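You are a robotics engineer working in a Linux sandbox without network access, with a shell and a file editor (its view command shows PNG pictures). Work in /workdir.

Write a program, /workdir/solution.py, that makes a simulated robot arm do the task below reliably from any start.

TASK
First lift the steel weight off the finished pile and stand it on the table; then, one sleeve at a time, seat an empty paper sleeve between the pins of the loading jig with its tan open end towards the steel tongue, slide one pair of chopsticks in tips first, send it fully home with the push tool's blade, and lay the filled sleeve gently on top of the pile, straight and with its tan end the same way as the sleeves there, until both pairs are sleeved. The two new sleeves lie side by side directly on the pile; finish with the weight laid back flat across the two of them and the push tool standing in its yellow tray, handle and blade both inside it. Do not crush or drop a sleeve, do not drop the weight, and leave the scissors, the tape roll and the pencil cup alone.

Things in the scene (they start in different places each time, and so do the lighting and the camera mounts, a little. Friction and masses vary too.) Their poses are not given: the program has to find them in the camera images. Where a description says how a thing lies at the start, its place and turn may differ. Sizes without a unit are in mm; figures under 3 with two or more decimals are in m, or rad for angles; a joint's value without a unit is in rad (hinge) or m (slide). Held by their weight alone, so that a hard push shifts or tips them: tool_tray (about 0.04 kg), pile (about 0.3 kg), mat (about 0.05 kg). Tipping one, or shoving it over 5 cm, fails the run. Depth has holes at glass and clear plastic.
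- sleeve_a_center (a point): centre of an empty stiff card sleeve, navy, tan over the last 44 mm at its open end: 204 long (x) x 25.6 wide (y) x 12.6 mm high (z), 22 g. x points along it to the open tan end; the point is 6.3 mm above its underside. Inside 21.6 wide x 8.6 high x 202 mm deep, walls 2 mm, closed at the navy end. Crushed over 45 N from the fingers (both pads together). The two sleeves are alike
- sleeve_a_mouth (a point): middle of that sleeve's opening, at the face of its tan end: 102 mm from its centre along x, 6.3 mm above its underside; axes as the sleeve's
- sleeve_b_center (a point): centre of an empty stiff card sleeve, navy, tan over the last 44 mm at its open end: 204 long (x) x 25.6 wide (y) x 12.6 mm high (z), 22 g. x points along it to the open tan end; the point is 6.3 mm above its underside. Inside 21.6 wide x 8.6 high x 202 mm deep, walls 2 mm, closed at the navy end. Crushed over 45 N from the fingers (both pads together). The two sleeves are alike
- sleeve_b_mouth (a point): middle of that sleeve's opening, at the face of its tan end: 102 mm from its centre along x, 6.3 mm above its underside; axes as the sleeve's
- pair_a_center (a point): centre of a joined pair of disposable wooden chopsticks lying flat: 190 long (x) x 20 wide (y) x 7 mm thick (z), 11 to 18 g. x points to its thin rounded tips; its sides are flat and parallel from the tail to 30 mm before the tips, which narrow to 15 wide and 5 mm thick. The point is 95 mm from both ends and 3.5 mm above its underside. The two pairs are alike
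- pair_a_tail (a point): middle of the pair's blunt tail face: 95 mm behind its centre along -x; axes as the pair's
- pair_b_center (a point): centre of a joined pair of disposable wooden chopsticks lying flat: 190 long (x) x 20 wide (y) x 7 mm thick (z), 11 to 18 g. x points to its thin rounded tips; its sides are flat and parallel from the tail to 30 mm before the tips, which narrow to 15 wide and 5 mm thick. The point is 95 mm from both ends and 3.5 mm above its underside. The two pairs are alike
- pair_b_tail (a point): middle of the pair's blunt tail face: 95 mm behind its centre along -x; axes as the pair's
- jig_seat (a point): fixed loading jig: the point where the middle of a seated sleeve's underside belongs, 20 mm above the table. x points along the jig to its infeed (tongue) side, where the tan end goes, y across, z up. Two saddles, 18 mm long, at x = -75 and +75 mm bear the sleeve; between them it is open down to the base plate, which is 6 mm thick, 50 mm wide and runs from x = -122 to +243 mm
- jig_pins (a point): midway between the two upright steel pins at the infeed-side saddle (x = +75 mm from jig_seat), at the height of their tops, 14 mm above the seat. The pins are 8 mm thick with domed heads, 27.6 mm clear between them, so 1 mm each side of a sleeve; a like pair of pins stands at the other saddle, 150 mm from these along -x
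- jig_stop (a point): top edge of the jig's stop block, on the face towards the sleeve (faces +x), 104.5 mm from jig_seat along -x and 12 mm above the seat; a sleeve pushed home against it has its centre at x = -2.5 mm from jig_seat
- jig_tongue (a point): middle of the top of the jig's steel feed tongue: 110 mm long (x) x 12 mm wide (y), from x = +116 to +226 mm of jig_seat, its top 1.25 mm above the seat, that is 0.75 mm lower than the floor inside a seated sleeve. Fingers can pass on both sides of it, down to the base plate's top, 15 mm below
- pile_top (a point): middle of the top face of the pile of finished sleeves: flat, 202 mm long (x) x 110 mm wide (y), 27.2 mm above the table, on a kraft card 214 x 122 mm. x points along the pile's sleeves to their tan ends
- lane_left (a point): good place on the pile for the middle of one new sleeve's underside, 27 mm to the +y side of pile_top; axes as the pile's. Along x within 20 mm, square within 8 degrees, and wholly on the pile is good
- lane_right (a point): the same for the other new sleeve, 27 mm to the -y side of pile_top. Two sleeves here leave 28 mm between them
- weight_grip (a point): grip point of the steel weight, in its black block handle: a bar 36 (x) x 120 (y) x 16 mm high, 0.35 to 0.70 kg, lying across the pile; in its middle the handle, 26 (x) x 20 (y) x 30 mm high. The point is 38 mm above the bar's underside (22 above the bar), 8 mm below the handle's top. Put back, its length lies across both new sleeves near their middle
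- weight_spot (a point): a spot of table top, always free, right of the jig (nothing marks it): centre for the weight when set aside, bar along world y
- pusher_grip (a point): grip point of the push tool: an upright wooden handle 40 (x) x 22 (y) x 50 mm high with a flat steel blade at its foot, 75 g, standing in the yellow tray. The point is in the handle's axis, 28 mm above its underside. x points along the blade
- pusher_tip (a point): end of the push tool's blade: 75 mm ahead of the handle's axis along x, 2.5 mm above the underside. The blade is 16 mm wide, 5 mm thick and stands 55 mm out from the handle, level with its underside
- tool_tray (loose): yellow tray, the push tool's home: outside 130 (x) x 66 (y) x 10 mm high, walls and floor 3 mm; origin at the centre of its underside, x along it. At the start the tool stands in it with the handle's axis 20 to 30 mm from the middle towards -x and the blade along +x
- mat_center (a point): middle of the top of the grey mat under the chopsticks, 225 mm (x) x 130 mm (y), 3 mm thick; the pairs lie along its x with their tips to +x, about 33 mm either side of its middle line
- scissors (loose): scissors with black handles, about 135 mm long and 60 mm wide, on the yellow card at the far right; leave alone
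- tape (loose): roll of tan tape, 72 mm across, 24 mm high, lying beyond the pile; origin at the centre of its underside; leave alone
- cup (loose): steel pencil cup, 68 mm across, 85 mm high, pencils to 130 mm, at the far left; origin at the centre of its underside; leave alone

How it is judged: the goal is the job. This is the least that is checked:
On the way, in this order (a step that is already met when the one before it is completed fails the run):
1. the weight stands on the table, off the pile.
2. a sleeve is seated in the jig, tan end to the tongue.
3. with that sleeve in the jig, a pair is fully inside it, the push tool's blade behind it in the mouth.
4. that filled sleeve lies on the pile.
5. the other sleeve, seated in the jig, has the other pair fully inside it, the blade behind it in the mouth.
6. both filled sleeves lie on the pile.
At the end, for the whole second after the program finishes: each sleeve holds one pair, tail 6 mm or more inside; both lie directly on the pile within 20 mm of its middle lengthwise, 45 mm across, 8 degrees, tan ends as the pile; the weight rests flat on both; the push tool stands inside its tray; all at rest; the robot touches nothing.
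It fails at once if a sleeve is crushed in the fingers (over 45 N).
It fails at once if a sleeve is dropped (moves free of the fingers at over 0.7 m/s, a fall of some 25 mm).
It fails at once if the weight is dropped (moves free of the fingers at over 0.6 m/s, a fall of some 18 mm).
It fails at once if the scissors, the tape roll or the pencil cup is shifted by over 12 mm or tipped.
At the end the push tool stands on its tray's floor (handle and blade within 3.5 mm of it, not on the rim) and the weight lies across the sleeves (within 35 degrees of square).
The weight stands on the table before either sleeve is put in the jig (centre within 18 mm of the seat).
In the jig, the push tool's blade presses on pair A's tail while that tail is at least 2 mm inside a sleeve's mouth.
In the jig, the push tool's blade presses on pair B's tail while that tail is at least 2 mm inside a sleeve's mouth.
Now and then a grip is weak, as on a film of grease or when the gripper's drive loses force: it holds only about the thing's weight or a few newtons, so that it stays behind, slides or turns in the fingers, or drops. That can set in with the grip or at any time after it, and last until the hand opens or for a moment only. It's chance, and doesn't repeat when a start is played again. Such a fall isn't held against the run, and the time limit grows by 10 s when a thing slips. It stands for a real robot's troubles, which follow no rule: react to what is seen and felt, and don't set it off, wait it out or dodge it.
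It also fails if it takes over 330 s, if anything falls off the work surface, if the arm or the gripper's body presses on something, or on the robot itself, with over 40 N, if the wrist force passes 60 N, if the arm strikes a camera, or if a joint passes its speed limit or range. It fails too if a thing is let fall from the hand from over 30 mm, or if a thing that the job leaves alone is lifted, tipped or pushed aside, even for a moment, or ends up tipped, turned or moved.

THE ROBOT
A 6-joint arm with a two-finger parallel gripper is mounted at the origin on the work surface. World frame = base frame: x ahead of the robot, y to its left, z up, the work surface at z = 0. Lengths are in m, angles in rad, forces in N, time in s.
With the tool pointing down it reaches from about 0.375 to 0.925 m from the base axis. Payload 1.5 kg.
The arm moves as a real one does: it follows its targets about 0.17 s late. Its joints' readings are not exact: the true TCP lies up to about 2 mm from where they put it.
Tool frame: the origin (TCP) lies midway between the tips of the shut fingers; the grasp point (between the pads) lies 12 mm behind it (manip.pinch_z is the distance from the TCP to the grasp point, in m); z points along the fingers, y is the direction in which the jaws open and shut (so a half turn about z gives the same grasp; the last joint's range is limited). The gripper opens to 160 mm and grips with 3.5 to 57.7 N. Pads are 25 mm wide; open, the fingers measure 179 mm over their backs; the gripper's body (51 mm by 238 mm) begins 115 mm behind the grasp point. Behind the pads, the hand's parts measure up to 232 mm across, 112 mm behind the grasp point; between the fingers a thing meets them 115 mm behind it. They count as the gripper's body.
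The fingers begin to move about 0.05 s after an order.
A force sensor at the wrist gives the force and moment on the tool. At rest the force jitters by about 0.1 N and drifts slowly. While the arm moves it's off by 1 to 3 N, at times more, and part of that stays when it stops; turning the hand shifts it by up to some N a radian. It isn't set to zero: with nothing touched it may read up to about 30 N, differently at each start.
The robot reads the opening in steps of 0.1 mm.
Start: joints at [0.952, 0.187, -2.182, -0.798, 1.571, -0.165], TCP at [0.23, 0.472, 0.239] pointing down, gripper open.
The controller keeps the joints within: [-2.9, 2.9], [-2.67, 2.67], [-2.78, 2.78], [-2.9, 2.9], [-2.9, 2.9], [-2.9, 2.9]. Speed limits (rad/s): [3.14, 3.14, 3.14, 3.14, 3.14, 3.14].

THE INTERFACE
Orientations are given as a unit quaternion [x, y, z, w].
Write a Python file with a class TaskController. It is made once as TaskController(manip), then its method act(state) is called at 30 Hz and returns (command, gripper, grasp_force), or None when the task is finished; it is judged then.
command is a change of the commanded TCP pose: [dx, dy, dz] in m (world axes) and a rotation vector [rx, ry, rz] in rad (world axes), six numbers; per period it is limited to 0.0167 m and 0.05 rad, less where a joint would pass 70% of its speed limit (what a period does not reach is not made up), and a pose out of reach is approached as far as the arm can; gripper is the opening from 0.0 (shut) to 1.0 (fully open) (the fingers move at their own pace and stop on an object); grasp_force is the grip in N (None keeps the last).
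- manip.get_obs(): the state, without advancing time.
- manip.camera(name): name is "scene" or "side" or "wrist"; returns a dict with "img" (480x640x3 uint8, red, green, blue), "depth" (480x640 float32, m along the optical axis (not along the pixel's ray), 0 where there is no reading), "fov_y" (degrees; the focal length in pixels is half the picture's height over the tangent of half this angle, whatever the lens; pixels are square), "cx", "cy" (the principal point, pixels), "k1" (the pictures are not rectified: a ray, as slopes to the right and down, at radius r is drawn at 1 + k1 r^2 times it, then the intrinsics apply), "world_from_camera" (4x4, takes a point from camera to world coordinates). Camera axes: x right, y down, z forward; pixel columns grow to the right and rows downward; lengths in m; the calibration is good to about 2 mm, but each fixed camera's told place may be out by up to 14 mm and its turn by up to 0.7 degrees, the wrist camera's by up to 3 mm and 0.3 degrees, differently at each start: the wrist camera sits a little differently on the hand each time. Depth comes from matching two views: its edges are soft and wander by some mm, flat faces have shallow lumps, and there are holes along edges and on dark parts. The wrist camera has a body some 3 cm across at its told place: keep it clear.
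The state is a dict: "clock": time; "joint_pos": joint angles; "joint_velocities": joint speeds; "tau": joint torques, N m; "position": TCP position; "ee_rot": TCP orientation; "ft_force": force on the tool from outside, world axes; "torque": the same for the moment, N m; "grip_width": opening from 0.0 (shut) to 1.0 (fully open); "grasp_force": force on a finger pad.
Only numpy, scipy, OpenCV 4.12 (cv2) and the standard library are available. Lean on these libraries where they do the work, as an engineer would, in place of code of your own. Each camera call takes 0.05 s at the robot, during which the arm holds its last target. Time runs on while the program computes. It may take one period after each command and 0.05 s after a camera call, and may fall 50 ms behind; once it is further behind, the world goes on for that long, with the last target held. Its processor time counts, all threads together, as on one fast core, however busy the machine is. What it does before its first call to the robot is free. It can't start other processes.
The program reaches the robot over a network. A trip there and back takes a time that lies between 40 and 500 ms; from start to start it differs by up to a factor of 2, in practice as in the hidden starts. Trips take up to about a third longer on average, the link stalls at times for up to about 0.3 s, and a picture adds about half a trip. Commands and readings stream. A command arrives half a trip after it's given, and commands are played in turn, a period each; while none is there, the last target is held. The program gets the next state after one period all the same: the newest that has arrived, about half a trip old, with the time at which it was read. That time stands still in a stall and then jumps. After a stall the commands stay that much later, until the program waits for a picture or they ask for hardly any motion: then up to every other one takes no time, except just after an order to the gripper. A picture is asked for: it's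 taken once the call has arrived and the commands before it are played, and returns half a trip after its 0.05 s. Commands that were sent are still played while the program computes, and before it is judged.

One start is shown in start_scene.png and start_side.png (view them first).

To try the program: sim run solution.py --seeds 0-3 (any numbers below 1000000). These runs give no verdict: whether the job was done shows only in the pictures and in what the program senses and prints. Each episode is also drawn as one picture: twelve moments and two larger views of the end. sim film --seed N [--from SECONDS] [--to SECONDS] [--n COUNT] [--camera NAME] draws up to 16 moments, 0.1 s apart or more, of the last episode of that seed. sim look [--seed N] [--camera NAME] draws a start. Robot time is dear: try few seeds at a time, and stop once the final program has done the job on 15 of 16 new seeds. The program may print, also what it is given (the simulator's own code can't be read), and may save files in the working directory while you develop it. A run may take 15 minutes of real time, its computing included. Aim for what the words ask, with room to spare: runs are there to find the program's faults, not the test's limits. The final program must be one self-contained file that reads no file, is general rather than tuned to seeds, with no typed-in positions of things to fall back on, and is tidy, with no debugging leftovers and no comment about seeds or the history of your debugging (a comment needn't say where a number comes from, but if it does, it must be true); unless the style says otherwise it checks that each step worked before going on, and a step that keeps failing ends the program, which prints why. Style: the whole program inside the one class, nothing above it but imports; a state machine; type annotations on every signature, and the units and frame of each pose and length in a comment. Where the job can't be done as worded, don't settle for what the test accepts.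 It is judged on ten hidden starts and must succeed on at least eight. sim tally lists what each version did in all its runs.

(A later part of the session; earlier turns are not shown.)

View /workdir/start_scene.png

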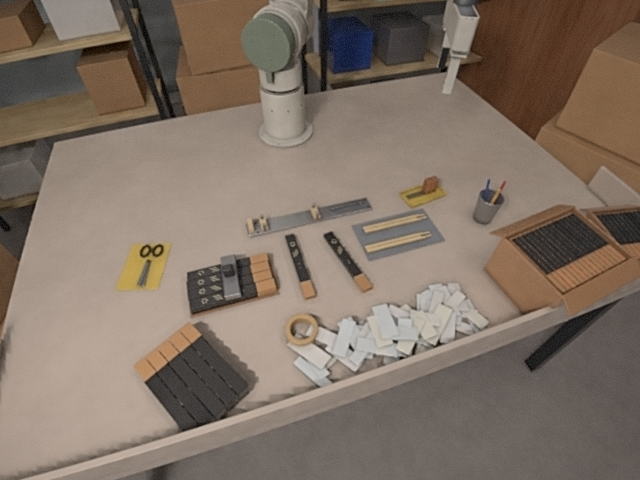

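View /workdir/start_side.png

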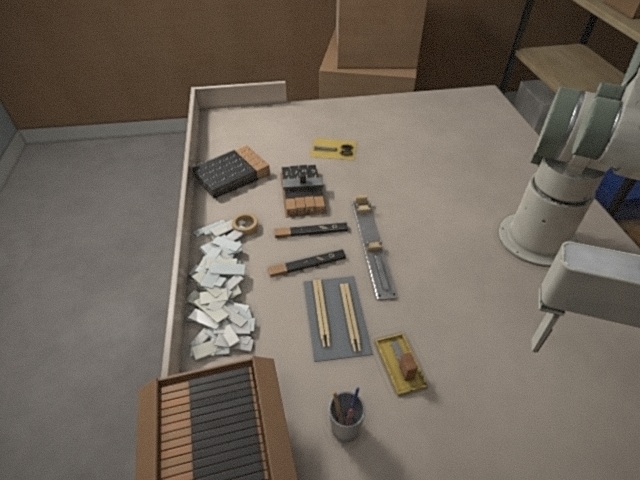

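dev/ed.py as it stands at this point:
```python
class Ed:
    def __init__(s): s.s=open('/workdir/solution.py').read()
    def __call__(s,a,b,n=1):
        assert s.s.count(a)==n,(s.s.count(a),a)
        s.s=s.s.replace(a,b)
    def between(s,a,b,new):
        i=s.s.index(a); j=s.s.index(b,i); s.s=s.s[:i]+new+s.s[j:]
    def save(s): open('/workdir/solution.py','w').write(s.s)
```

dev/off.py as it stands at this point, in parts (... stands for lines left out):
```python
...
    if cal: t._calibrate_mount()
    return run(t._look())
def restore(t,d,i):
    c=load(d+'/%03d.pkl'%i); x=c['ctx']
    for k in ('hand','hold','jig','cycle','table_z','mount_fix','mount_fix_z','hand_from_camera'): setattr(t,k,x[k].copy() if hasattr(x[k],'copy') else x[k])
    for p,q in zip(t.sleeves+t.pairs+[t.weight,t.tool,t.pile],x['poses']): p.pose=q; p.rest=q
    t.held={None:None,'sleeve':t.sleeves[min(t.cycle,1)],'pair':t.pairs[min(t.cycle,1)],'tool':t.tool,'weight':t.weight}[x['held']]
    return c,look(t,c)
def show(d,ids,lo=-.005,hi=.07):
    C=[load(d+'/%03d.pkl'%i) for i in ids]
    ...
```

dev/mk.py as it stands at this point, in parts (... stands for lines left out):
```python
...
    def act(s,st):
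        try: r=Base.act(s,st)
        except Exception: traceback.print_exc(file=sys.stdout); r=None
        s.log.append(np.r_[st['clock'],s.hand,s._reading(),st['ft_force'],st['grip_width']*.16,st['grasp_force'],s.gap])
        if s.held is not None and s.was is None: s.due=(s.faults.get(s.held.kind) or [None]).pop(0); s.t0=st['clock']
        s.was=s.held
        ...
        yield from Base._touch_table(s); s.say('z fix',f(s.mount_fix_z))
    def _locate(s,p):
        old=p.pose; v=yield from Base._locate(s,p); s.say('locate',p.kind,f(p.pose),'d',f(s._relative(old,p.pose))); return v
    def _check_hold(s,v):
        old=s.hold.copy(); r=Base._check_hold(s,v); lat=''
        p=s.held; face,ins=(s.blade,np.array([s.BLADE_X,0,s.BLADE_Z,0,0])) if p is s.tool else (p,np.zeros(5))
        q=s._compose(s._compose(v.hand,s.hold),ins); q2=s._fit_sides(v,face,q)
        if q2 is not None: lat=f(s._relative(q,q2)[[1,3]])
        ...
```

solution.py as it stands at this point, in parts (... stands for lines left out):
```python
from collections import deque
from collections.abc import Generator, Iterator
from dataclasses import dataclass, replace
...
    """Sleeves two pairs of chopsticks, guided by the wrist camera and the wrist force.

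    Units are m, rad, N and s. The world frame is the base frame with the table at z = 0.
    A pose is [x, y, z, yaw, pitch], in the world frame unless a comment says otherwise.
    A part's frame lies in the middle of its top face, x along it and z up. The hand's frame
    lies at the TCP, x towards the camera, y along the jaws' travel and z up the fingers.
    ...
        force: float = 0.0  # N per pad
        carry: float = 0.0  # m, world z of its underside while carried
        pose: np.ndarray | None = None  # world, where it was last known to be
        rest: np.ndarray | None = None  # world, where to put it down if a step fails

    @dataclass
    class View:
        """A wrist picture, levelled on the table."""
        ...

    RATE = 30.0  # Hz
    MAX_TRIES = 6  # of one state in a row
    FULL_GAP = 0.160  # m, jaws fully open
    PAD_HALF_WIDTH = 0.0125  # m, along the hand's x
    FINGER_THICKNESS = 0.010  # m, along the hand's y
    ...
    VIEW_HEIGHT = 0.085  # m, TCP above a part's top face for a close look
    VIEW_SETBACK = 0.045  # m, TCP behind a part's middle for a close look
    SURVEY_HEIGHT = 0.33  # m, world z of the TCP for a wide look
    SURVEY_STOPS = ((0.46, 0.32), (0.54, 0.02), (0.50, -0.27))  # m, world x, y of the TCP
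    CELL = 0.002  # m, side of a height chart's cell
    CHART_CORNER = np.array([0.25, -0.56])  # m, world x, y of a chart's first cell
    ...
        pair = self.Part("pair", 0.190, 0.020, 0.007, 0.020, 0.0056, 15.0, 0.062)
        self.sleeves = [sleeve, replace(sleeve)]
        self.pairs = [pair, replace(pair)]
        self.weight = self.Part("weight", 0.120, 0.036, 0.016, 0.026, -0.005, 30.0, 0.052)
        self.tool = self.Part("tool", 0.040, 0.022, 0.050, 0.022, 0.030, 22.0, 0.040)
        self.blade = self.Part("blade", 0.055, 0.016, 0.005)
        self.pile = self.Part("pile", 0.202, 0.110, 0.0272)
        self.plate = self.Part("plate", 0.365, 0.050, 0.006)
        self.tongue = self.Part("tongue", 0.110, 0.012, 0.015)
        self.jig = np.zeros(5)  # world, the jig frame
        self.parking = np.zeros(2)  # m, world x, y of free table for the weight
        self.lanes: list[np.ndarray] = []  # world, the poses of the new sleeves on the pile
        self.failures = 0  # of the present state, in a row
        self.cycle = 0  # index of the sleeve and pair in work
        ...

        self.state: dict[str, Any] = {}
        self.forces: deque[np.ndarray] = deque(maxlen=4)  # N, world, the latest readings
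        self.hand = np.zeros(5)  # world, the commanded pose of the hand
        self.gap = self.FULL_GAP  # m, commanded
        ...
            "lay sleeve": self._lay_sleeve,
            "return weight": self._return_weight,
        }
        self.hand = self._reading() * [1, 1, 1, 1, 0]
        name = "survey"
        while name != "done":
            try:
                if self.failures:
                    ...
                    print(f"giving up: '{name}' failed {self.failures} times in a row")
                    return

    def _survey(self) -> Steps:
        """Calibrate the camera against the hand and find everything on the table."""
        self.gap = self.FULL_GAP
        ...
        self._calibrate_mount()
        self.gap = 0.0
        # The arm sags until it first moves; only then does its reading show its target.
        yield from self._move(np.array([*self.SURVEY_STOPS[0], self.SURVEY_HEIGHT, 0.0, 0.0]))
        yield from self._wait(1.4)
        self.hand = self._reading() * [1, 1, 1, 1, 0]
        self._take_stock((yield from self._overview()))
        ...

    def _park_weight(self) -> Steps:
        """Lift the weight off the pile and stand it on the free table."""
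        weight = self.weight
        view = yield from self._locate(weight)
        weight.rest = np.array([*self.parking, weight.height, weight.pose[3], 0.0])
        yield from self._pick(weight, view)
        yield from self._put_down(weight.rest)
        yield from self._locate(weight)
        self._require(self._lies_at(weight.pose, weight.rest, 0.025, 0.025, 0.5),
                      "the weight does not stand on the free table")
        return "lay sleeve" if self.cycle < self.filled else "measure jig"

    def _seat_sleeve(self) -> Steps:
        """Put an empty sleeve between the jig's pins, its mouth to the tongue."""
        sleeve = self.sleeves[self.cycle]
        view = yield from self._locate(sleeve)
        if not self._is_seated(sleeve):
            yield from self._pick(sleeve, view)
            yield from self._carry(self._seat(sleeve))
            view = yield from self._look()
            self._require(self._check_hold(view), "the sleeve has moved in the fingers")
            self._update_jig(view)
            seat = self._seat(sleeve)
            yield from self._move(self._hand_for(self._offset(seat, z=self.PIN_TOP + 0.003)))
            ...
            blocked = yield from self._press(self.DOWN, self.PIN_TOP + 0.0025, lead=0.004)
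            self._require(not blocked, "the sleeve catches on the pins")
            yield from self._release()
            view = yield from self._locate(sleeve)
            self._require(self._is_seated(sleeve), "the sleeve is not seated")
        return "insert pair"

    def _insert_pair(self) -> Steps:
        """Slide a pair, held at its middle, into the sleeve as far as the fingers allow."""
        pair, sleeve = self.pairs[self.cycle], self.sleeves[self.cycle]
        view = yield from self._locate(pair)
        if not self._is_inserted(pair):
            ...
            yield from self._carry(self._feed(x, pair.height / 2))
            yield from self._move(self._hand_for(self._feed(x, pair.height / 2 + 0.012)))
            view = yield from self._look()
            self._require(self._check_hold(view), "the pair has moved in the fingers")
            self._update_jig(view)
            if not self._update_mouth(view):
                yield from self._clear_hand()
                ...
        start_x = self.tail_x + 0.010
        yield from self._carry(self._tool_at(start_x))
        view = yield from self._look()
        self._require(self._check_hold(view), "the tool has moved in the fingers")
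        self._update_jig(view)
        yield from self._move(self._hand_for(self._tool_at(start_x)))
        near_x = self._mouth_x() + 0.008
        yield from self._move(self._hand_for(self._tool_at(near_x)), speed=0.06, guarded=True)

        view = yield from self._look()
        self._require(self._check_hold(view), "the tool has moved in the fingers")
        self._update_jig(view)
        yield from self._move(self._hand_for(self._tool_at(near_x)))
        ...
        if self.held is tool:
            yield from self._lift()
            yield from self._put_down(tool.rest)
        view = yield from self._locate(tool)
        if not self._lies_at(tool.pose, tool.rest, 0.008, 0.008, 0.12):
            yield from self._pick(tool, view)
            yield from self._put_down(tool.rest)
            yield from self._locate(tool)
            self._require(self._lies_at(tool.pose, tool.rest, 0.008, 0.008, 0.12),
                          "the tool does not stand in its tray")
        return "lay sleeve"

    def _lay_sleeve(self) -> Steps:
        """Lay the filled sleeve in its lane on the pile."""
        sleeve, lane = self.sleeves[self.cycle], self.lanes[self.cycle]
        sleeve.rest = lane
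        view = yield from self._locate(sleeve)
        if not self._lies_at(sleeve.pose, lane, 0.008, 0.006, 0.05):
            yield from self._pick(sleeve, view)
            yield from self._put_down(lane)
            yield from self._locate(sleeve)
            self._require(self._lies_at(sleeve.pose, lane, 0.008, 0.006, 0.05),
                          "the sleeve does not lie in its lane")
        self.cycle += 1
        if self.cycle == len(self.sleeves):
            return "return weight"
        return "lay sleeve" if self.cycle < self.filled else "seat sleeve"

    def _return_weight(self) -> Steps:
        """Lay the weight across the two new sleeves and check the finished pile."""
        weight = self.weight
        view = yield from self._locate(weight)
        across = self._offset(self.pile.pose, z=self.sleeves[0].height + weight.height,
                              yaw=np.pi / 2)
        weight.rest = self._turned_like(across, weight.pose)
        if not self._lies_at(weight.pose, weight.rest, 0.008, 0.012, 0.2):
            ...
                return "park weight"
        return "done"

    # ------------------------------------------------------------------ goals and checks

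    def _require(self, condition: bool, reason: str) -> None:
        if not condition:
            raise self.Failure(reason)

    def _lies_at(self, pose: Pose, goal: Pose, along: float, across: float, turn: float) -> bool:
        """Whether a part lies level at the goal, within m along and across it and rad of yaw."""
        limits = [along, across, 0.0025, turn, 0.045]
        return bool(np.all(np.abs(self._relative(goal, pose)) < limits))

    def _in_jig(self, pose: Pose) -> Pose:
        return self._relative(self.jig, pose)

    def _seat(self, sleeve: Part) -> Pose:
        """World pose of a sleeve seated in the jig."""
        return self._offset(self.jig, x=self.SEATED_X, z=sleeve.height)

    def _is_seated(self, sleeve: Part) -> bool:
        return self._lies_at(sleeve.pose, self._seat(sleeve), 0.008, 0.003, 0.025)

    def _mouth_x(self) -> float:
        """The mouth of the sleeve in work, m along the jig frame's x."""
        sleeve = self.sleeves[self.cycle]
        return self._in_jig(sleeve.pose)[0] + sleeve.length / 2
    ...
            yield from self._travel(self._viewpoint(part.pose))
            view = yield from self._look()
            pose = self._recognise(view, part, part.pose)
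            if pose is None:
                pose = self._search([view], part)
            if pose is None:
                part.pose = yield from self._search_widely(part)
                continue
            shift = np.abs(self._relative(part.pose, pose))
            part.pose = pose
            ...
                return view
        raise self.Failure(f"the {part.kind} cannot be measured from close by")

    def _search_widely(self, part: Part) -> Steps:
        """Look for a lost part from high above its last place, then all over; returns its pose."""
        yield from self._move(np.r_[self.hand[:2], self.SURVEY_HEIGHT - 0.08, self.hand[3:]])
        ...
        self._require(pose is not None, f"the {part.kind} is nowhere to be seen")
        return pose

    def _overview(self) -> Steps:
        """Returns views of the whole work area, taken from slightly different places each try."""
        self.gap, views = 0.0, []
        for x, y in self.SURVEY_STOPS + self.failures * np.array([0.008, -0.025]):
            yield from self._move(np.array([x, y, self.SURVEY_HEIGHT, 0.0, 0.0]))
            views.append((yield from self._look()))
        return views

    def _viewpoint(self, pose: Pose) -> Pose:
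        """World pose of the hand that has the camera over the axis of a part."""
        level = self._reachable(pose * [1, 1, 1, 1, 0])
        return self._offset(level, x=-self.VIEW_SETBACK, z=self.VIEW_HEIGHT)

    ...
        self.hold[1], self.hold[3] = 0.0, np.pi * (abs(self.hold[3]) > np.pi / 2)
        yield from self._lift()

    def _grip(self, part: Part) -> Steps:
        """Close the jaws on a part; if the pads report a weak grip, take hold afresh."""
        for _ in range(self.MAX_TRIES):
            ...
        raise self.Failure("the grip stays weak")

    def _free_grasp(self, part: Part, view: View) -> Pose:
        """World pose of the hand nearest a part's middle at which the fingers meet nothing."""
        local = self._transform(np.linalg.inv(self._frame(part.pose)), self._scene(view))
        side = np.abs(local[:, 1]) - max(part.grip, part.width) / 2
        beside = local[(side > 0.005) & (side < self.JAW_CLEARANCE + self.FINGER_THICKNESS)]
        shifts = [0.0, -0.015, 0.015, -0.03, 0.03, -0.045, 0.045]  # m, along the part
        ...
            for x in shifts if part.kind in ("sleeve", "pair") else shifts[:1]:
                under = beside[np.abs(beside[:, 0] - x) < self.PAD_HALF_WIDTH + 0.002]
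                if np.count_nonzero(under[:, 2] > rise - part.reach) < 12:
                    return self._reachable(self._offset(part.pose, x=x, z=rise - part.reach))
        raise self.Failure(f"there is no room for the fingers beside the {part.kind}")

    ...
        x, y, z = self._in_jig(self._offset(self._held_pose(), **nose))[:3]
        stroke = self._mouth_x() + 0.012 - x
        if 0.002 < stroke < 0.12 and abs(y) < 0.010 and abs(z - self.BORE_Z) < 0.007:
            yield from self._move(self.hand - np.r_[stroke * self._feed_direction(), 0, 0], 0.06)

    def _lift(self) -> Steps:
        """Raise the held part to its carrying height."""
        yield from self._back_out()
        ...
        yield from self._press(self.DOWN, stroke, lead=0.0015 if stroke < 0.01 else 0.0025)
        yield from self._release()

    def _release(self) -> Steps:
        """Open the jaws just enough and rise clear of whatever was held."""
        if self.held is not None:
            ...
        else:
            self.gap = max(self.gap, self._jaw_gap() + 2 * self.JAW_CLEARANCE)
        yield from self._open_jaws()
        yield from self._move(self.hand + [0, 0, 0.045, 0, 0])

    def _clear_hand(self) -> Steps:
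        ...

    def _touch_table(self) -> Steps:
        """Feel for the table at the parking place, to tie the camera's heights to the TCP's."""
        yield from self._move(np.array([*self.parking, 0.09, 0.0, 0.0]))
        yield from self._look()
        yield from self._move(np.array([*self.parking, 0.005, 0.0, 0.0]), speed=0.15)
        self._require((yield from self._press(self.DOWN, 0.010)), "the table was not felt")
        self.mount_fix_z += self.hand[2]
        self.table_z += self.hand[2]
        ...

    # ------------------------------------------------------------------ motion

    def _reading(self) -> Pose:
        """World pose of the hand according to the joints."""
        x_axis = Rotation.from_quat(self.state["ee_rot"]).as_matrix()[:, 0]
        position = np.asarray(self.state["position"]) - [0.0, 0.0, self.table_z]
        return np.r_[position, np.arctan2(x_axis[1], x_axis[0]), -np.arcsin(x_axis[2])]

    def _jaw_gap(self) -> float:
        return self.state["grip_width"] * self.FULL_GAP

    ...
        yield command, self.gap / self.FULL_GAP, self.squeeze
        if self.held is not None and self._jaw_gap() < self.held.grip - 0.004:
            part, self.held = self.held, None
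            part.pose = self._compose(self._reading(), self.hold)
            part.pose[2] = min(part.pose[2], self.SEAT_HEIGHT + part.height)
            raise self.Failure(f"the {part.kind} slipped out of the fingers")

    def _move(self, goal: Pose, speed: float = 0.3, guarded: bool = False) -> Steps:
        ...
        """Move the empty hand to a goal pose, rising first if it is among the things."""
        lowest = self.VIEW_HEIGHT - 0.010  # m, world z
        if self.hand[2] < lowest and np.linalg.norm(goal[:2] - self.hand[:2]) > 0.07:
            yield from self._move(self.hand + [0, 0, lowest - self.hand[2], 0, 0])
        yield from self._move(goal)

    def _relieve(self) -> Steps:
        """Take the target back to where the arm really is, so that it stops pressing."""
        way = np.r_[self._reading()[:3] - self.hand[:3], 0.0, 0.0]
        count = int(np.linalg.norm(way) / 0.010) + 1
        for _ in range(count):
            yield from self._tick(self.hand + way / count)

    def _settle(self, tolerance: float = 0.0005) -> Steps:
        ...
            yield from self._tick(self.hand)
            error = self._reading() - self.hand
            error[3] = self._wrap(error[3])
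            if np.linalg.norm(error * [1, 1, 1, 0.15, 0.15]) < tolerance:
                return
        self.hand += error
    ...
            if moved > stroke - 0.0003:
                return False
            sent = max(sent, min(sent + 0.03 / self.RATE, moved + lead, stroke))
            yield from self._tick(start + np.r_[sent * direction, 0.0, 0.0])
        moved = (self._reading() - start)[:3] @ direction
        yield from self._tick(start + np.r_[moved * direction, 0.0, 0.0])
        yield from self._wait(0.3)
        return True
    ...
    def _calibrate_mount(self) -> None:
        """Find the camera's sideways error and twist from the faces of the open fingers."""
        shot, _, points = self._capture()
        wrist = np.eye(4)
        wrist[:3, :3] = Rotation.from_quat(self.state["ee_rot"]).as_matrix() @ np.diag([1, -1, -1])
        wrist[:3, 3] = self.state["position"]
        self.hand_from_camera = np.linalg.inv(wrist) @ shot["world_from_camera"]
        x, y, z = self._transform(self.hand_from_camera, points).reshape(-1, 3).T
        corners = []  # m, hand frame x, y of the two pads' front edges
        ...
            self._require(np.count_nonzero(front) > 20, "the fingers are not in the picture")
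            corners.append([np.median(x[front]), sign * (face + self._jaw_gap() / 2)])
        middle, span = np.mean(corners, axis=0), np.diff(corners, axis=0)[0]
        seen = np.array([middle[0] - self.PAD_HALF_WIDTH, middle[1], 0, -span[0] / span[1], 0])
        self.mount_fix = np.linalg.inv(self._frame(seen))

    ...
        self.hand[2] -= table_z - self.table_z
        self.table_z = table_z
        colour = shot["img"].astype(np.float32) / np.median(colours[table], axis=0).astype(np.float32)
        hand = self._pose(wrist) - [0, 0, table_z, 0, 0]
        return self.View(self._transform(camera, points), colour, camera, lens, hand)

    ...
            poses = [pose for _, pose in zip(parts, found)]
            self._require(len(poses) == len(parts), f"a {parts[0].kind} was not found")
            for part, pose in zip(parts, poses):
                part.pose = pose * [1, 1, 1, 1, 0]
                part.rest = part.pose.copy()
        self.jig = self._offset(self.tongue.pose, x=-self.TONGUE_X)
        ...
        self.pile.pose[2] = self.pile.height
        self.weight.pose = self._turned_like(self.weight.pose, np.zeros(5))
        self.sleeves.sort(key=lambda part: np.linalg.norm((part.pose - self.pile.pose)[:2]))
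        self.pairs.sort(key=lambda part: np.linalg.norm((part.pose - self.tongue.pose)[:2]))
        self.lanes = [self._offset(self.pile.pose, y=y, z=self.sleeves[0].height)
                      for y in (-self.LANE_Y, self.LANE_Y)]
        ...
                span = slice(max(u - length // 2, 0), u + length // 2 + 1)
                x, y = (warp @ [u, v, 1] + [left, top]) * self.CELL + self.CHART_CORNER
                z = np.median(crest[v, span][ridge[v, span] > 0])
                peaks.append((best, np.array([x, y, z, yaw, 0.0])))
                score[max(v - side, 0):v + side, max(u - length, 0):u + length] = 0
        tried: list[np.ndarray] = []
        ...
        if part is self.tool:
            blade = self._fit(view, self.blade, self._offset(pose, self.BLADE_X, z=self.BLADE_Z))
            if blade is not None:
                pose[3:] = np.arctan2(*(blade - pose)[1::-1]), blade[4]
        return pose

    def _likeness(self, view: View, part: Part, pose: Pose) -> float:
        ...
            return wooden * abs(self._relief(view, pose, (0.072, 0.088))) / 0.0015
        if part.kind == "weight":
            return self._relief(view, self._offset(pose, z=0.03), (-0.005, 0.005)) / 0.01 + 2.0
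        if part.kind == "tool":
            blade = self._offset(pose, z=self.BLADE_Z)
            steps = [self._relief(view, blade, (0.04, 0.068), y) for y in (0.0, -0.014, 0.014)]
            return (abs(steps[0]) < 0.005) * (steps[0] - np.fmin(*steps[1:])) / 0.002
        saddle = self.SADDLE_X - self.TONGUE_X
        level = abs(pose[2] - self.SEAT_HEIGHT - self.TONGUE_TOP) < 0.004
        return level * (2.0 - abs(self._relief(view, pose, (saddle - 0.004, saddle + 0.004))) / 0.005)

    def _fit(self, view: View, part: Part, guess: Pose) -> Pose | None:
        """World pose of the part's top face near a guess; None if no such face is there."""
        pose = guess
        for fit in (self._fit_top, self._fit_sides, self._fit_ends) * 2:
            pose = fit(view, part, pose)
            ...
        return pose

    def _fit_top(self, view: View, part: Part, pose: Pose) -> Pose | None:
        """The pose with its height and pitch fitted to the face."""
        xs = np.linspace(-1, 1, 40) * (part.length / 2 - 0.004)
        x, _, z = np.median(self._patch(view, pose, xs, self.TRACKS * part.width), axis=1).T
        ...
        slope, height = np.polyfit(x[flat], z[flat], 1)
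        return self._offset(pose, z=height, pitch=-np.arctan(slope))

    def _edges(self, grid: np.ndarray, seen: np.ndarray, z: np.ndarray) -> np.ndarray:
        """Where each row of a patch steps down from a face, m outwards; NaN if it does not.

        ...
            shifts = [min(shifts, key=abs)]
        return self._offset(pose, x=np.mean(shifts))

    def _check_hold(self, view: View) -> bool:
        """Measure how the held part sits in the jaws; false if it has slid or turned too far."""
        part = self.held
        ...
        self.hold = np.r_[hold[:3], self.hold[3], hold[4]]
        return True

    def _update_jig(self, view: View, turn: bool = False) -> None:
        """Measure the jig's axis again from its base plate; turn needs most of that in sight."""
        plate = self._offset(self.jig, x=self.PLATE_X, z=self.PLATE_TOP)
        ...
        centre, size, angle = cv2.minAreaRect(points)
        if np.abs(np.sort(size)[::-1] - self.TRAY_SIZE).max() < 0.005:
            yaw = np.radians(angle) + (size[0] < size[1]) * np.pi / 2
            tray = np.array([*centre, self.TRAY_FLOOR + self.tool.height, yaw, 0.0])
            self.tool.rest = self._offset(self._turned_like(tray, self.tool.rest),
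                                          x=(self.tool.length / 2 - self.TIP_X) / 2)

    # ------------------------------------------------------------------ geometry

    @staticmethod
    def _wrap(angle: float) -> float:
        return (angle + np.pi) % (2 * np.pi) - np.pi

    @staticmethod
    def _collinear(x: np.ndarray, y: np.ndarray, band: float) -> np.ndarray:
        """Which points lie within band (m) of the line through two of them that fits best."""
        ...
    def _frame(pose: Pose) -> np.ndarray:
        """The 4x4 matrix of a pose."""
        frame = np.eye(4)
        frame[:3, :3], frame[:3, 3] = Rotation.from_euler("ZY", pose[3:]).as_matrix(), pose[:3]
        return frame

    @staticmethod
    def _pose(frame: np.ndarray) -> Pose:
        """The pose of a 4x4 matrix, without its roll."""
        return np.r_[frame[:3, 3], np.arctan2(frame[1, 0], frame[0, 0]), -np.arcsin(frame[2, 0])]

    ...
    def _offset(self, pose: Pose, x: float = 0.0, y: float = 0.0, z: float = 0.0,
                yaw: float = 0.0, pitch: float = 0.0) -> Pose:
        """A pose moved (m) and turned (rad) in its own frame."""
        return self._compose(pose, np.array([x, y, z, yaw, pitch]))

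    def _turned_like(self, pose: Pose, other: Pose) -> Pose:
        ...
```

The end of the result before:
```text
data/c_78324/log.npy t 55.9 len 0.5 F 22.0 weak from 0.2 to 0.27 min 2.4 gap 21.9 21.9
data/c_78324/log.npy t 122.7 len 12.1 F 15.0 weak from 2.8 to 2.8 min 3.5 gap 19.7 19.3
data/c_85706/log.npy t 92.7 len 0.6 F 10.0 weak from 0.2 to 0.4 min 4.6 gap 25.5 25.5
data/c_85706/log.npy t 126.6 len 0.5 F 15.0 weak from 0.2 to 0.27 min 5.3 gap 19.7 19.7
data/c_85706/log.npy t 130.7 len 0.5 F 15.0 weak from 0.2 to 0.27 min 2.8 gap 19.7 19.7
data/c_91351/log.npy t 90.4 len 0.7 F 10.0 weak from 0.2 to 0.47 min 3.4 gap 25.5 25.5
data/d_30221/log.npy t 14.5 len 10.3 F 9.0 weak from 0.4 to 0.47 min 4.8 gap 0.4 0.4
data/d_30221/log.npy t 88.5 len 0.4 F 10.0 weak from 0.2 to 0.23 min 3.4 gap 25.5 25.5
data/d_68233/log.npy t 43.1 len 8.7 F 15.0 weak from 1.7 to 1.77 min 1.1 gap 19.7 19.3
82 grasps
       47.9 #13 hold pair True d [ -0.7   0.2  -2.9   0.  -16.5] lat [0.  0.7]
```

```bash
cd /workdir/dev; cp ../solution.py v1.py; python3 - <<'E'
from ed import Ed
e=Ed()
e("from collections import deque","from collections import Counter, deque")
e("A pose is [x, y, z, yaw, pitch], in","A pose is [x, y, z, yaw, pitch, roll], in")
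e('''        rest: np.ndarray | None = None  # world, where to put it down if a step fails
''','''        rest: np.ndarray | None = None  # world, where to put it down if a step fails
        fell: bool = False  # it has slipped out of the fingers since it was last gripped
''')
e("((0.46, 0.32), (0.54, 0.02), (0.50, -0.27))  # m, world x, y of the TCP","((0.42, 0.35), (0.54, 0.20), (0.53, -0.02), (0.49, -0.28))  # m, world x, y")
e('''    FULL_GAP =''','''    REDO_UNTIL = 240.0  # s, after this there is no time to push a pair home a second time
    MIN_REACH = 0.39  # m, TCP from the base's axis
    FULL_GAP =''')
e("0.026, -0.005, 30.0, 0.052)","0.026, -0.005, 30.0, 0.039)")
e('''0.022, 0.030, 22.0, 0.040)
''','''0.022, 0.030, 22.0, 0.035)
        # The handle on its side: x runs from the blade's end to the top.
        self.toppled = self.Part("toppled tool", 0.050, 0.040, 0.022, 0.040, 0.010, 22.0, 0.040)
''')
e.s=e.s.replace("np.zeros(5)","np.zeros(6)")
e('''        self.lanes: list''','''        self.clearing = np.zeros(6)  # world, where the first sleeve lay: free once that is taken
        self.lanes: list''')
e("self.hand = self._reading() * [1, 1, 1, 1, 0]","self.hand = self._level(*self._reading()[:4])",2)
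e.between('''        name = "survey"
''','''    def _survey(''','''        name, visits = "survey", Counter()
        while name != "done":
            try:
                if self.failures:
                    yield from self._clear_hand()
                name = yield from states[name]()
                self.failures = 0
                visits[name] += 1
                print(f"{self.state['clock']:.1f} s: next is '{name}'")
            except self.Failure as failure:
                self.failures += 1
                print(f"{self.state['clock']:.1f} s: '{name}' failed: {failure}")
            if max(self.failures, visits[name] - len(self.sleeves)) >= self.MAX_TRIES:
                print(f"giving up: '{name}' keeps failing")
                return

''')
e("np.array([*self.SURVEY_STOPS[0], self.SURVEY_HEIGHT, 0.0, 0.0])","self._level(*self.SURVEY_STOPS[0], self.SURVEY_HEIGHT)")
e("np.array([x, y, self.SURVEY_HEIGHT, 0.0, 0.0])","self._level(x, y, self.SURVEY_HEIGHT)")
e.between('''        weight = self.weight
        view = yield from self._locate(weight)
        weight.rest = np.array''','''        return "lay sleeve" if''','''        weight = self.weight
        view = yield from self._locate(weight)
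        weight.rest = self._level(*self.parking, weight.height, weight.pose[3])
        yield from self._bring_to_rest(weight, view, (0.015, 0.015, 0.5))
''')
e('''            self._require(self._check_hold(view), "the sleeve has moved in the fingers")
''','''            self._check_hold(view)
''')
e('''            self._require(self._check_hold(view), "the pair has moved in the fingers")
''','''            self._check_hold(view)
''')
e('''        self._require(self._check_hold(view), "the tool has moved in the fingers")
''','''        self._check_hold(view)
''',3)
e('''            view = yield from self._locate(sleeve)
            self._require(self._is_seated(sleeve), "the sleeve is not seated")
        return "insert pair"''','''            yield from self._locate(sleeve)
            self._require(self._is_seated(sleeve), "the sleeve is not seated")
        return "push home" if self.cycle < self.filled else "insert pair"''')
e("pair, sleeve = self.pairs[self.cycle], self.sleeves[self.cycle]","pair = self.pairs[self.cycle]")
e.between('''        view = yield from self._locate(tool)
        if not self._lies_at(tool.pose''','''    # ------------------------------------------------------------------ goals''','''        view = yield from self._locate(tool)
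        yield from self._bring_to_rest(tool, view, (0.008, 0.008, 0.12))
        return "lay sleeve"

    def _lay_sleeve(self) -> Steps:
        """Lay the filled sleeve in its lane on the pile."""
        sleeve = self.sleeves[self.cycle]
        sleeve.rest = self.lanes[self.cycle]
        view = yield from self._locate(sleeve)
        if sleeve.fell and not self._is_seated(sleeve) and self.state["clock"] < self.REDO_UNTIL:
            print("the fall may have shaken the pair loose")
            return "seat sleeve"
        yield from self._bring_to_rest(sleeve, view, (0.008, 0.006, 0.05))
        self.cycle += 1
        if self.cycle == len(self.sleeves):
            return "return weight"
        return "lay sleeve" if self.cycle < self.filled else "seat sleeve"

    def _return_weight(self) -> Steps:
        """Lay the weight across the two new sleeves and check the finished pile."""
        weight = self.weight
        if self.failures and not (yield from self._lanes_in_order()):
            return "park weight"
        view = yield from self._locate(weight)
        across = self._offset(self.pile.pose, z=self.sleeves[0].height + weight.height,
                              yaw=np.pi / 2)
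        weight.rest = self._turned_like(across, weight.pose)
        yield from self._bring_to_rest(weight, view, (0.008, 0.012, 0.2))
        return "done" if (yield from self._lanes_in_order()) else "park weight"

''')
e('''    def _lies_at(self, pose: Pose, goal: Pose, along: float, across: float, turn: float) -> bool:
        """Whether a part lies level at the goal, within m along and across it and rad of yaw."""
        limits = [along, across, 0.0025, turn, 0.045]
        return bool(np.all(np.abs(self._relative(goal, pose)) < limits))
''','''    def _lies_at(self, pose: Pose, goal: Pose, along: float, across: float, turn: float) -> bool:
        """Whether a part lies level at the goal, within m along and across it and rad of yaw."""
        limits = [along, across, 0.0025, turn, 0.045, 0.12]
        return bool(np.all(np.abs(self._relative(goal, pose)) < limits))

    def _lanes_in_order(self) -> Steps:
        """Look whether both sleeves lie in their lanes; if not, turn back to the one astray."""
        yield from self._travel(self._viewpoint(self._offset(self.pile.pose, z=0.06)))
        view = yield from self._look()
        for index, (sleeve, lane) in enumerate(zip(self.sleeves, self.lanes)):
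            pose = self._fit(view, sleeve, sleeve.pose)
            if pose is None or not self._lies_at(pose, lane, 0.014, 0.011, 0.09):
                print("a sleeve has shifted under the weight")
                self.cycle = index
                return False
        return True
''')
e('''            if pose is None:
                part.pose = yield from self._search_widely(part)
                continue
''','''            if pose is None:
                yield from self._seek(part, view)
                continue
''')
e.between('''    def _search_widely(''','''    def _overview(''','''    def _seek(self, part: Part, view: View) -> Steps:
        """Find a part that is not in the close view: toppled, further off, or anywhere at all."""
        views = [view]
        for stage in ("close", "high", "all over"):
            if stage == "high":
                yield from self._move(self._shifted(self.hand, -0.12 * self.DOWN))
                views = [(yield from self._look())]
            elif stage == "all over":
                views = yield from self._overview()
            pose = None if stage == "close" else self._search(views, part)
            if pose is not None:
                part.pose = pose
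                return
            if part is self.tool:
                self.toppled.pose = part.pose
                pose = self._search(views, self.toppled)
                if pose is not None:
                    self.toppled.pose = pose
                    yield from self._stand_tool_up()
                    return
        raise self.Failure(f"the {part.kind} is nowhere to be seen")

    def _stand_tool_up(self) -> Steps:
        """Move the toppled tool into the open, grip it aslant and turn it on to its foot."""
        print("the tool has toppled")
        part = self.toppled
        outwards = (self.clearing - self.pile.pose)[:2]  # the hand will lean this way
        part.rest = self._level(*self.clearing[:2], part.height, np.arctan2(*outwards[::-1]))
        self.tool.pose = self._offset(part.rest, yaw=np.pi / 2)
        view = yield from self._locate(part)
        view = yield from self._bring_to_rest(part, view, (0.02, 0.02, 0.4))
        yield from self._pick(part, view, lean=np.pi / 4)
        upright = self._offset(part.rest, z=part.length / 2 - part.height, pitch=0.01 - np.pi / 2)
        yield from self._move(self._hand_for(self._shifted(upright, -0.035 * self.DOWN)), 0.1)
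        yield from self._move(self._hand_for(self._shifted(upright, -0.008 * self.DOWN)), 0.08)
        yield from self._press(self.DOWN, 0.011)
        yield from self._release()
        self.tool.pose[2] = self.tool.height

''')
e.between('''        level = self._reachable(''','''    def _grip(''','''        level = self._reachable(self._level(*pose[:4]))
        hand = self._offset(level, x=-self.VIEW_SETBACK, z=self.VIEW_HEIGHT)
        hand[:2] *= max(1.0, self.MIN_REACH / np.linalg.norm(hand[:2]))
        return hand

    def _bring_to_rest(self, part: Part, view: View, within: tuple[float, float, float]) -> Steps:
        """Move a part just measured to its place of rest unless it is there; returns a view.

        It is there if it lies level and within so many m along, m across and rad of yaw.
        """
        if not self._lies_at(part.pose, part.rest, *within):
            yield from self._pick(part, view)
            yield from self._put_down(part.rest)
            view = yield from self._locate(part)
            self._require(self._lies_at(part.pose, part.rest, *within),
                          f"the {part.kind} does not lie where it was put")
        return view

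    def _pick(self, part: Part, view: View, lean: float = 0.0) -> Steps:
        """Grip a part just measured, with the hand pitched by lean (rad) to it, and lift it."""
        grasp = self._reachable(self._offset(self._free_grasp(part, view), pitch=lean))
        self._require(np.linalg.norm(grasp[:2]) > self.MIN_REACH - 0.015,
                      f"the {part.kind} is out of reach")
        self.gap = part.grip + 2 * self.JAW_CLEARANCE
        yield from self._move(self._offset(grasp, z=max(part.reach, 0.03 - part.reach) + 0.008))
        yield from self._settle(0.003)
        yield from self._move(grasp, speed=0.08, guarded=True)
        yield from self._settle()
        yield from self._grip(part)
        self.held, part.fell = part, False
        self.hold = self._relative(grasp, part.pose)
        yield from self._lift()

''')
e('''        """World pose of the hand nearest a part's middle at which the fingers meet nothing."""
''','''        """World pose of the hand nearest a part's middle at which the fingers meet nothing."""
        self._require(np.abs(part.pose[4:]).max() < 0.6, f"the {part.kind} leans too steeply")
''')
e("return self._reachable(self._offset(part.pose, x=x, z=rise - part.reach))","return self._offset(part.pose, x=x, z=rise - part.reach)")
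e("self._move(self.hand - np.r_[stroke * self._feed_direction(), 0, 0], 0.06)","self._move(self._shifted(self.hand, -stroke * self._feed_direction()), 0.06)")
e.between('''    def _lift(''','''    def _release(''','''    def _underside(self) -> float:
        """World z (m) of the held part's lowest edge."""
        part, pose = self.held, self._held_pose()
        dips = np.abs(np.sin(pose[4:])) @ [part.length / 2, part.width / 2]
        return pose[2] - part.height - dips

    def _lift(self) -> Steps:
        """Raise the held part to its carrying height."""
        yield from self._back_out()
        rise = max(self.held.carry - self._underside(), 0.010)
        yield from self._move(self._shifted(self.hand, -rise * self.DOWN), speed=0.12)

    def _carry(self, goal: Pose) -> Steps:
        """Bring the held part over a goal pose, no higher than it takes to clear things."""
        over = goal.copy()
        over[2] = max(goal[2] + 0.011, max(self.held.carry, self._underside()) + self.held.height)
        rise = over[2] - self.held.height - self._underside()
        if rise > 0.002:
            yield from self._move(self._shifted(self.hand, -rise * self.DOWN), speed=0.12)
        yield from self._move(self._hand_for(over), speed=0.2)

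    def _put_down(self, goal: Pose) -> Steps:
        """Carry the held part to a goal pose, feel it land and let go."""
        yield from self._carry(goal)
        if self._measure_hold((yield from self._look())):
            above = 0.004 + self.PAD_HALF_WIDTH * abs(np.sin(self.hold[4]))  # m
            yield from self._move(self._hand_for(self._offset(goal, z=above)), 0.08, guarded=True)
        stroke = self._held_pose()[2] - goal[2] + 0.0015
        yield from self._press(self.DOWN, stroke, lead=0.0015 if stroke < 0.01 else 0.0025)
        yield from self._release()

''')
e("self._move(self.hand + [0, 0, 0.045, 0, 0])","self._move(self._shifted(self.hand, -0.045 * self.DOWN))")
e('''        yield from self._move(np.array([*self.parking, 0.09, 0.0, 0.0]))''','''        yield from self._move(self._level(*self.parking, 0.09))''')
e('''np.array([*self.parking, 0.005, 0.0, 0.0]), speed=0.15)''','''self._level(*self.parking, 0.007), speed=0.15)''')
e("self._press(self.DOWN, 0.010))","self._press(self.DOWN, 0.015))")
e.between('''    def _reading(''','''    def _jaw_gap(''','''    def _wrist(self) -> np.ndarray:
        """The 4x4 matrix of the hand's frame as the joints tell it."""
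        wrist = np.eye(4)
        wrist[:3, :3] = Rotation.from_quat(self.state["ee_rot"]).as_matrix() * [1, -1, -1]
        wrist[:3, 3] = self.state["position"]
        return wrist

    def _reading(self) -> Pose:
        """World pose of the hand according to the joints."""
        return self._shifted(self._pose(self._wrist()), self.table_z * self.DOWN)

''')
e('''        wrist = np.eye(4)
        wrist[:3, :3] = Rotation.from_quat(self.state["ee_rot"]).as_matrix() @ np.diag([1, -1, -1])
        wrist[:3, 3] = self.state["position"]
        self.hand_from_camera = np.linalg.inv(wrist)''','''        self.hand_from_camera = np.linalg.inv(self._wrist())''')
e('''            part.pose = self._compose(self._reading(), self.hold)
            part.pose[2] = min(part.pose[2], self.SEAT_HEIGHT + part.height)
''','''            x, y, z, yaw = self._compose(self._reading(), self.hold)[:4]
            part.pose = self._level(x, y, min(z, self.SEAT_HEIGHT + part.height), yaw)
            part.fell = True
''')
e("self._move(self.hand + [0, 0, lowest - self.hand[2], 0, 0])","self._move(self._shifted(self.hand, (self.hand[2] - lowest) * self.DOWN))")
e('''        way = np.r_[self._reading()[:3] - self.hand[:3], 0.0, 0.0]
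''','''        way = (self._reading() - self.hand)[:3]
''')
e("self._tick(self.hand + way / count)","self._tick(self._shifted(self.hand, way / count))")
e("np.linalg.norm(error * [1, 1, 1, 0.15, 0.15]) < tolerance","np.linalg.norm(np.r_[error[:3], 0.15 * error[3:]]) < tolerance")
e("start + np.r_[sent * direction, 0.0, 0.0]","self._shifted(start, sent * direction)")
e("start + np.r_[moved * direction, 0.0, 0.0]","self._shifted(start, moved * direction)")
e("np.array([middle[0] - self.PAD_HALF_WIDTH, middle[1], 0, -span[0] / span[1], 0])","self._level(middle[0] - self.PAD_HALF_WIDTH, middle[1], 0.0, -span[0] / span[1])")
e("self._pose(wrist) - [0, 0, table_z, 0, 0]","self._shifted(self._pose(wrist), table_z * self.DOWN)")
e("part.pose = pose * [1, 1, 1, 1, 0]","part.pose = self._level(*pose[:4])")
e('''        self.pairs.sort(''','''        self.clearing = self.sleeves[0].pose.copy()
        self.pairs.sort(''')
e("np.array([x, y, z, yaw, 0.0])","self._level(x, y, z, yaw)")
e('''                pose[3:] = np.arctan2(*(blade - pose)[1::-1]), blade[4]
''','''                x, y, _, _, pitch, _ = self._relative(pose, blade)
                pose = self._offset(pose, yaw=np.arctan2(y, x), pitch=pitch)
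''')
e.between('''        if part.kind == "tool":
            blade =''','''        saddle =''','''        if part.kind == "tool":
            blades = [self._offset(pose, z=self.BLADE_Z, yaw=yaw) for yaw in (-0.15, 0.0, 0.15)]
            crest, left, right = np.array([[self._relief(view, blade, (0.04, 0.068), y)
                                            for blade in blades] for y in (0.0, 0.014, -0.014)])
            return np.fmax.reduce((np.abs(crest) < 0.005) * (crest - np.fmin(left, right))) / 0.002
        if part.kind == "toppled tool":
            foot = self._offset(pose, x=(self.blade.height - part.length) / 2, yaw=np.pi / 2)
            blade = np.fmax(*[self._relief(view, foot, (x, x + 0.03)) for x in (-0.06, 0.03)])
            wooden = self._warmth(view, pose, (0.0, 0.02), 0.008) > 0.1
            return wooden * (2.0 - abs(blade + 0.003) / 0.010)
''')
e.between('''        """The pose with its height and pitch fitted''','''    def _edges(''','''        """The pose with its height, pitch and roll fitted to the face."""
        xs = np.linspace(-1, 1, 40) * (part.length / 2 - 0.004)
        patch = self._patch(view, pose, xs, self.TRACKS * part.width)
        patch = patch[np.abs(np.median(patch[..., 2], axis=1)) < 0.028]
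        x, _, z = np.median(patch, axis=1).T
        flat = self._collinear(x, z, 0.0006)
        if np.count_nonzero(flat) < 8:
            return None
        slope, height = np.polyfit(x[flat], z[flat], 1)
        _, run, climb = np.median(patch[flat, -1] - patch[flat, 0], axis=0)
        pose = self._offset(pose, z=height, pitch=-np.arctan(slope))
        roll = pose[5] + np.arctan2(climb, run)
        pose[5] = roll if abs(roll) > 0.08 else 0.0  # less is noise across so narrow a face
        return pose

''')
e.between('''    def _check_hold(''','''    def _update_jig(''','''    def _measure_hold(self, view: View) -> bool:
        """Measure how the held part sits in the jaws; false if that cannot be made out."""
        face, inset = self.held, np.zeros(6)  # the face that is in sight, and its pose on the part
        if self.held is self.tool:
            face, inset = self.blade, self._level(self.BLADE_X, 0.0, self.BLADE_Z)
        pose = self._compose(self._compose(view.hand, self.hold), inset)
        pose = self._fit_top(view, face, pose)
        if pose is None:
            return False
        # An end or a side that is out of sight is taken to be where it was.
        for fit in (self._fit_ends, self._fit_top, partial(self._fit_sides, turn=False)):
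            better = fit(view, face, pose)
            pose = pose if better is None else better
        seen = self._relative(view.hand, pose)
        seen[[3, 5]] = self.hold[[3, 5]]  # the jaws set the yaw and the roll
        hold = self._compose(seen, -inset)
        if np.any(np.abs(self._relative(self.hold, hold)) > [0.06, 0.003, 0.028, 0.1, 0.6, 0.1]):
            return False
        self.hold = hold
        return True

    def _check_hold(self, view: View) -> None:
        """Measure the hold, and fail if the part has slid or turned too far for fine work."""
        before = self.hold
        self._require(self._measure_hold(view), f"the {self.held.kind} is askew in the fingers")
        x, _, z, _, pitch, _ = np.abs(self._relative(before, self.hold))
        self._require(x < 0.012 and z < 0.005 and pitch < 0.12,
                      f"the {self.held.kind} has moved in the fingers")

''')
e("np.array([*centre, self.TRAY_FLOOR + self.tool.height, yaw, 0.0])","self._level(*centre, self.TRAY_FLOOR + self.tool.height, yaw)")
e('''from_euler("ZY", pose[3:])''','''from_euler("ZYX", pose[3:])''')
e.between('''        """The pose of a 4x4 matrix, without''','''    @staticmethod
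    def _transform''','''        """The pose of a 4x4 matrix."""
        return np.r_[frame[:3, 3], Rotation.from_matrix(frame[:3, :3]).as_euler("ZYX")]

    @staticmethod
    def _level(x: float, y: float, z: float, yaw: float = 0.0) -> Pose:
        """A pose without pitch or roll."""
        return np.array([x, y, z, yaw, 0.0, 0.0])

    @staticmethod
    def _shifted(pose: Pose, way: np.ndarray) -> Pose:
        """A pose moved by a vector (m) given in the frame that the pose is given in."""
        return np.r_[pose[:3] + way, pose[3:]]

''')
e("np.array([x, y, z, yaw, pitch]))","np.array([x, y, z, yaw, pitch, 0.0]))")
e.save()
s=open('off.py').read()
s=s.replace("    c=load(d+'/%03d.pkl'%i); x=c['ctx']\n","    c=load(d+'/%03d.pkl'%i); x=c['ctx']\n    six=lambda p: p if p is None or len(p)==6 else np.r_[p,0]\n    for k in ('hand','hold','jig'): x[k]=six(x[k])\n    x['poses']=[six(p) for p in x['poses']]\n")
open('off.py','w').write(s)
s=open('mk.py').read()
s=s.replace("def _check_hold(s,v):","def _measure_hold(s,v):").replace("Base._check_hold(s,v)","Base._measure_hold(s,v)").replace("0,0])) if p is s.tool else (p,np.zeros(5))","0,0,0])) if p is s.tool else (p,np.zeros(6))").replace("s._reading(),st","s._reading()[:5],st").replace("st['clock'],s.hand,","st['clock'],s.hand[:5],")
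open('mk.py','w').write(s)
E
cat > a5.py <<'E'
from off import *
import glob
t=mk()
for i in range(12,20):
  c,v=restore(t,'e_34328',i);print(i,t._search([v],t.sleeves[0]))
for i in (25,26,27,28):
  c,v=restore(t,'e_19551',i); t.toppled.pose=t.tool.pose; p=t._search([v],t.toppled); print(i,t._search([v],t.tool),p, p is not None and t._likeness(v,t.toppled,p))
for d in sorted(glob.glob('data/[cde]_*')):
  d=d[5:]; t=mk(); C=[load(d+'/%03d.pkl'%i) for i in range(4)]; look(t,C[0],True)
  try: t._take_stock([look(t,c) for c in C[1:]]); print(d,t.tool.pose)
  except Exception as e: print(d,e)
  for i in (6,10,13,16,17,18,19):
    c,v=restore(t,d,i)
    if t.held: h=t.hold.copy(); r=t._measure_hold(v); dd=(t.hold-h)*1000; (not r or abs(dd[:3]).max()>1) and print('   ',i,t.held.kind,r,dd)
E
python3 a5.py
```

```text
12 None
13 None
14 [ 0.4965 -0.1112  0.0165  1.128   0.0372 -0.    ]
15 None
16 [ 0.4966 -0.1111  0.0163  1.1302  0.0333  0.    ]
17 None
18 [ 0.4967 -0.1114  0.0164  1.1353  0.0327 -0.    ]
19 None
25 None [ 0.404   0.2263  0.0298  2.9124 -0.0021 -0.153 ] 1.896553621813655
26 None [ 0.4035  0.2264  0.0297  2.9002  0.008  -0.1464] 1.649965900182724
27 None [ 0.4037  0.2264  0.0298  2.9003 -0.009  -0.1271] 1.2354413002729416
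28 None None False
c_78324 [ 0.4253  0.3032  0.053  -1.5308  0.      0.    ]
c_85706 [ 0.4803  0.3547  0.0532 -1.6485  0.      0.    ]
c_91351 a tool was not found
d_30221 a tool was not found
d_32356 a tool was not found
d_63352 a tool was not found
d_68233 [ 0.4656  0.4045  0.0525 -1.2995  0.      0.    ]
    13 pair True [ -0.7476   0.1627  -2.9389   0.     -16.5437   0.    ]
e_19551 [ 0.4024  0.3384  0.0528 -1.5913  0.      0.    ]
e_34328 a tool was not found
```

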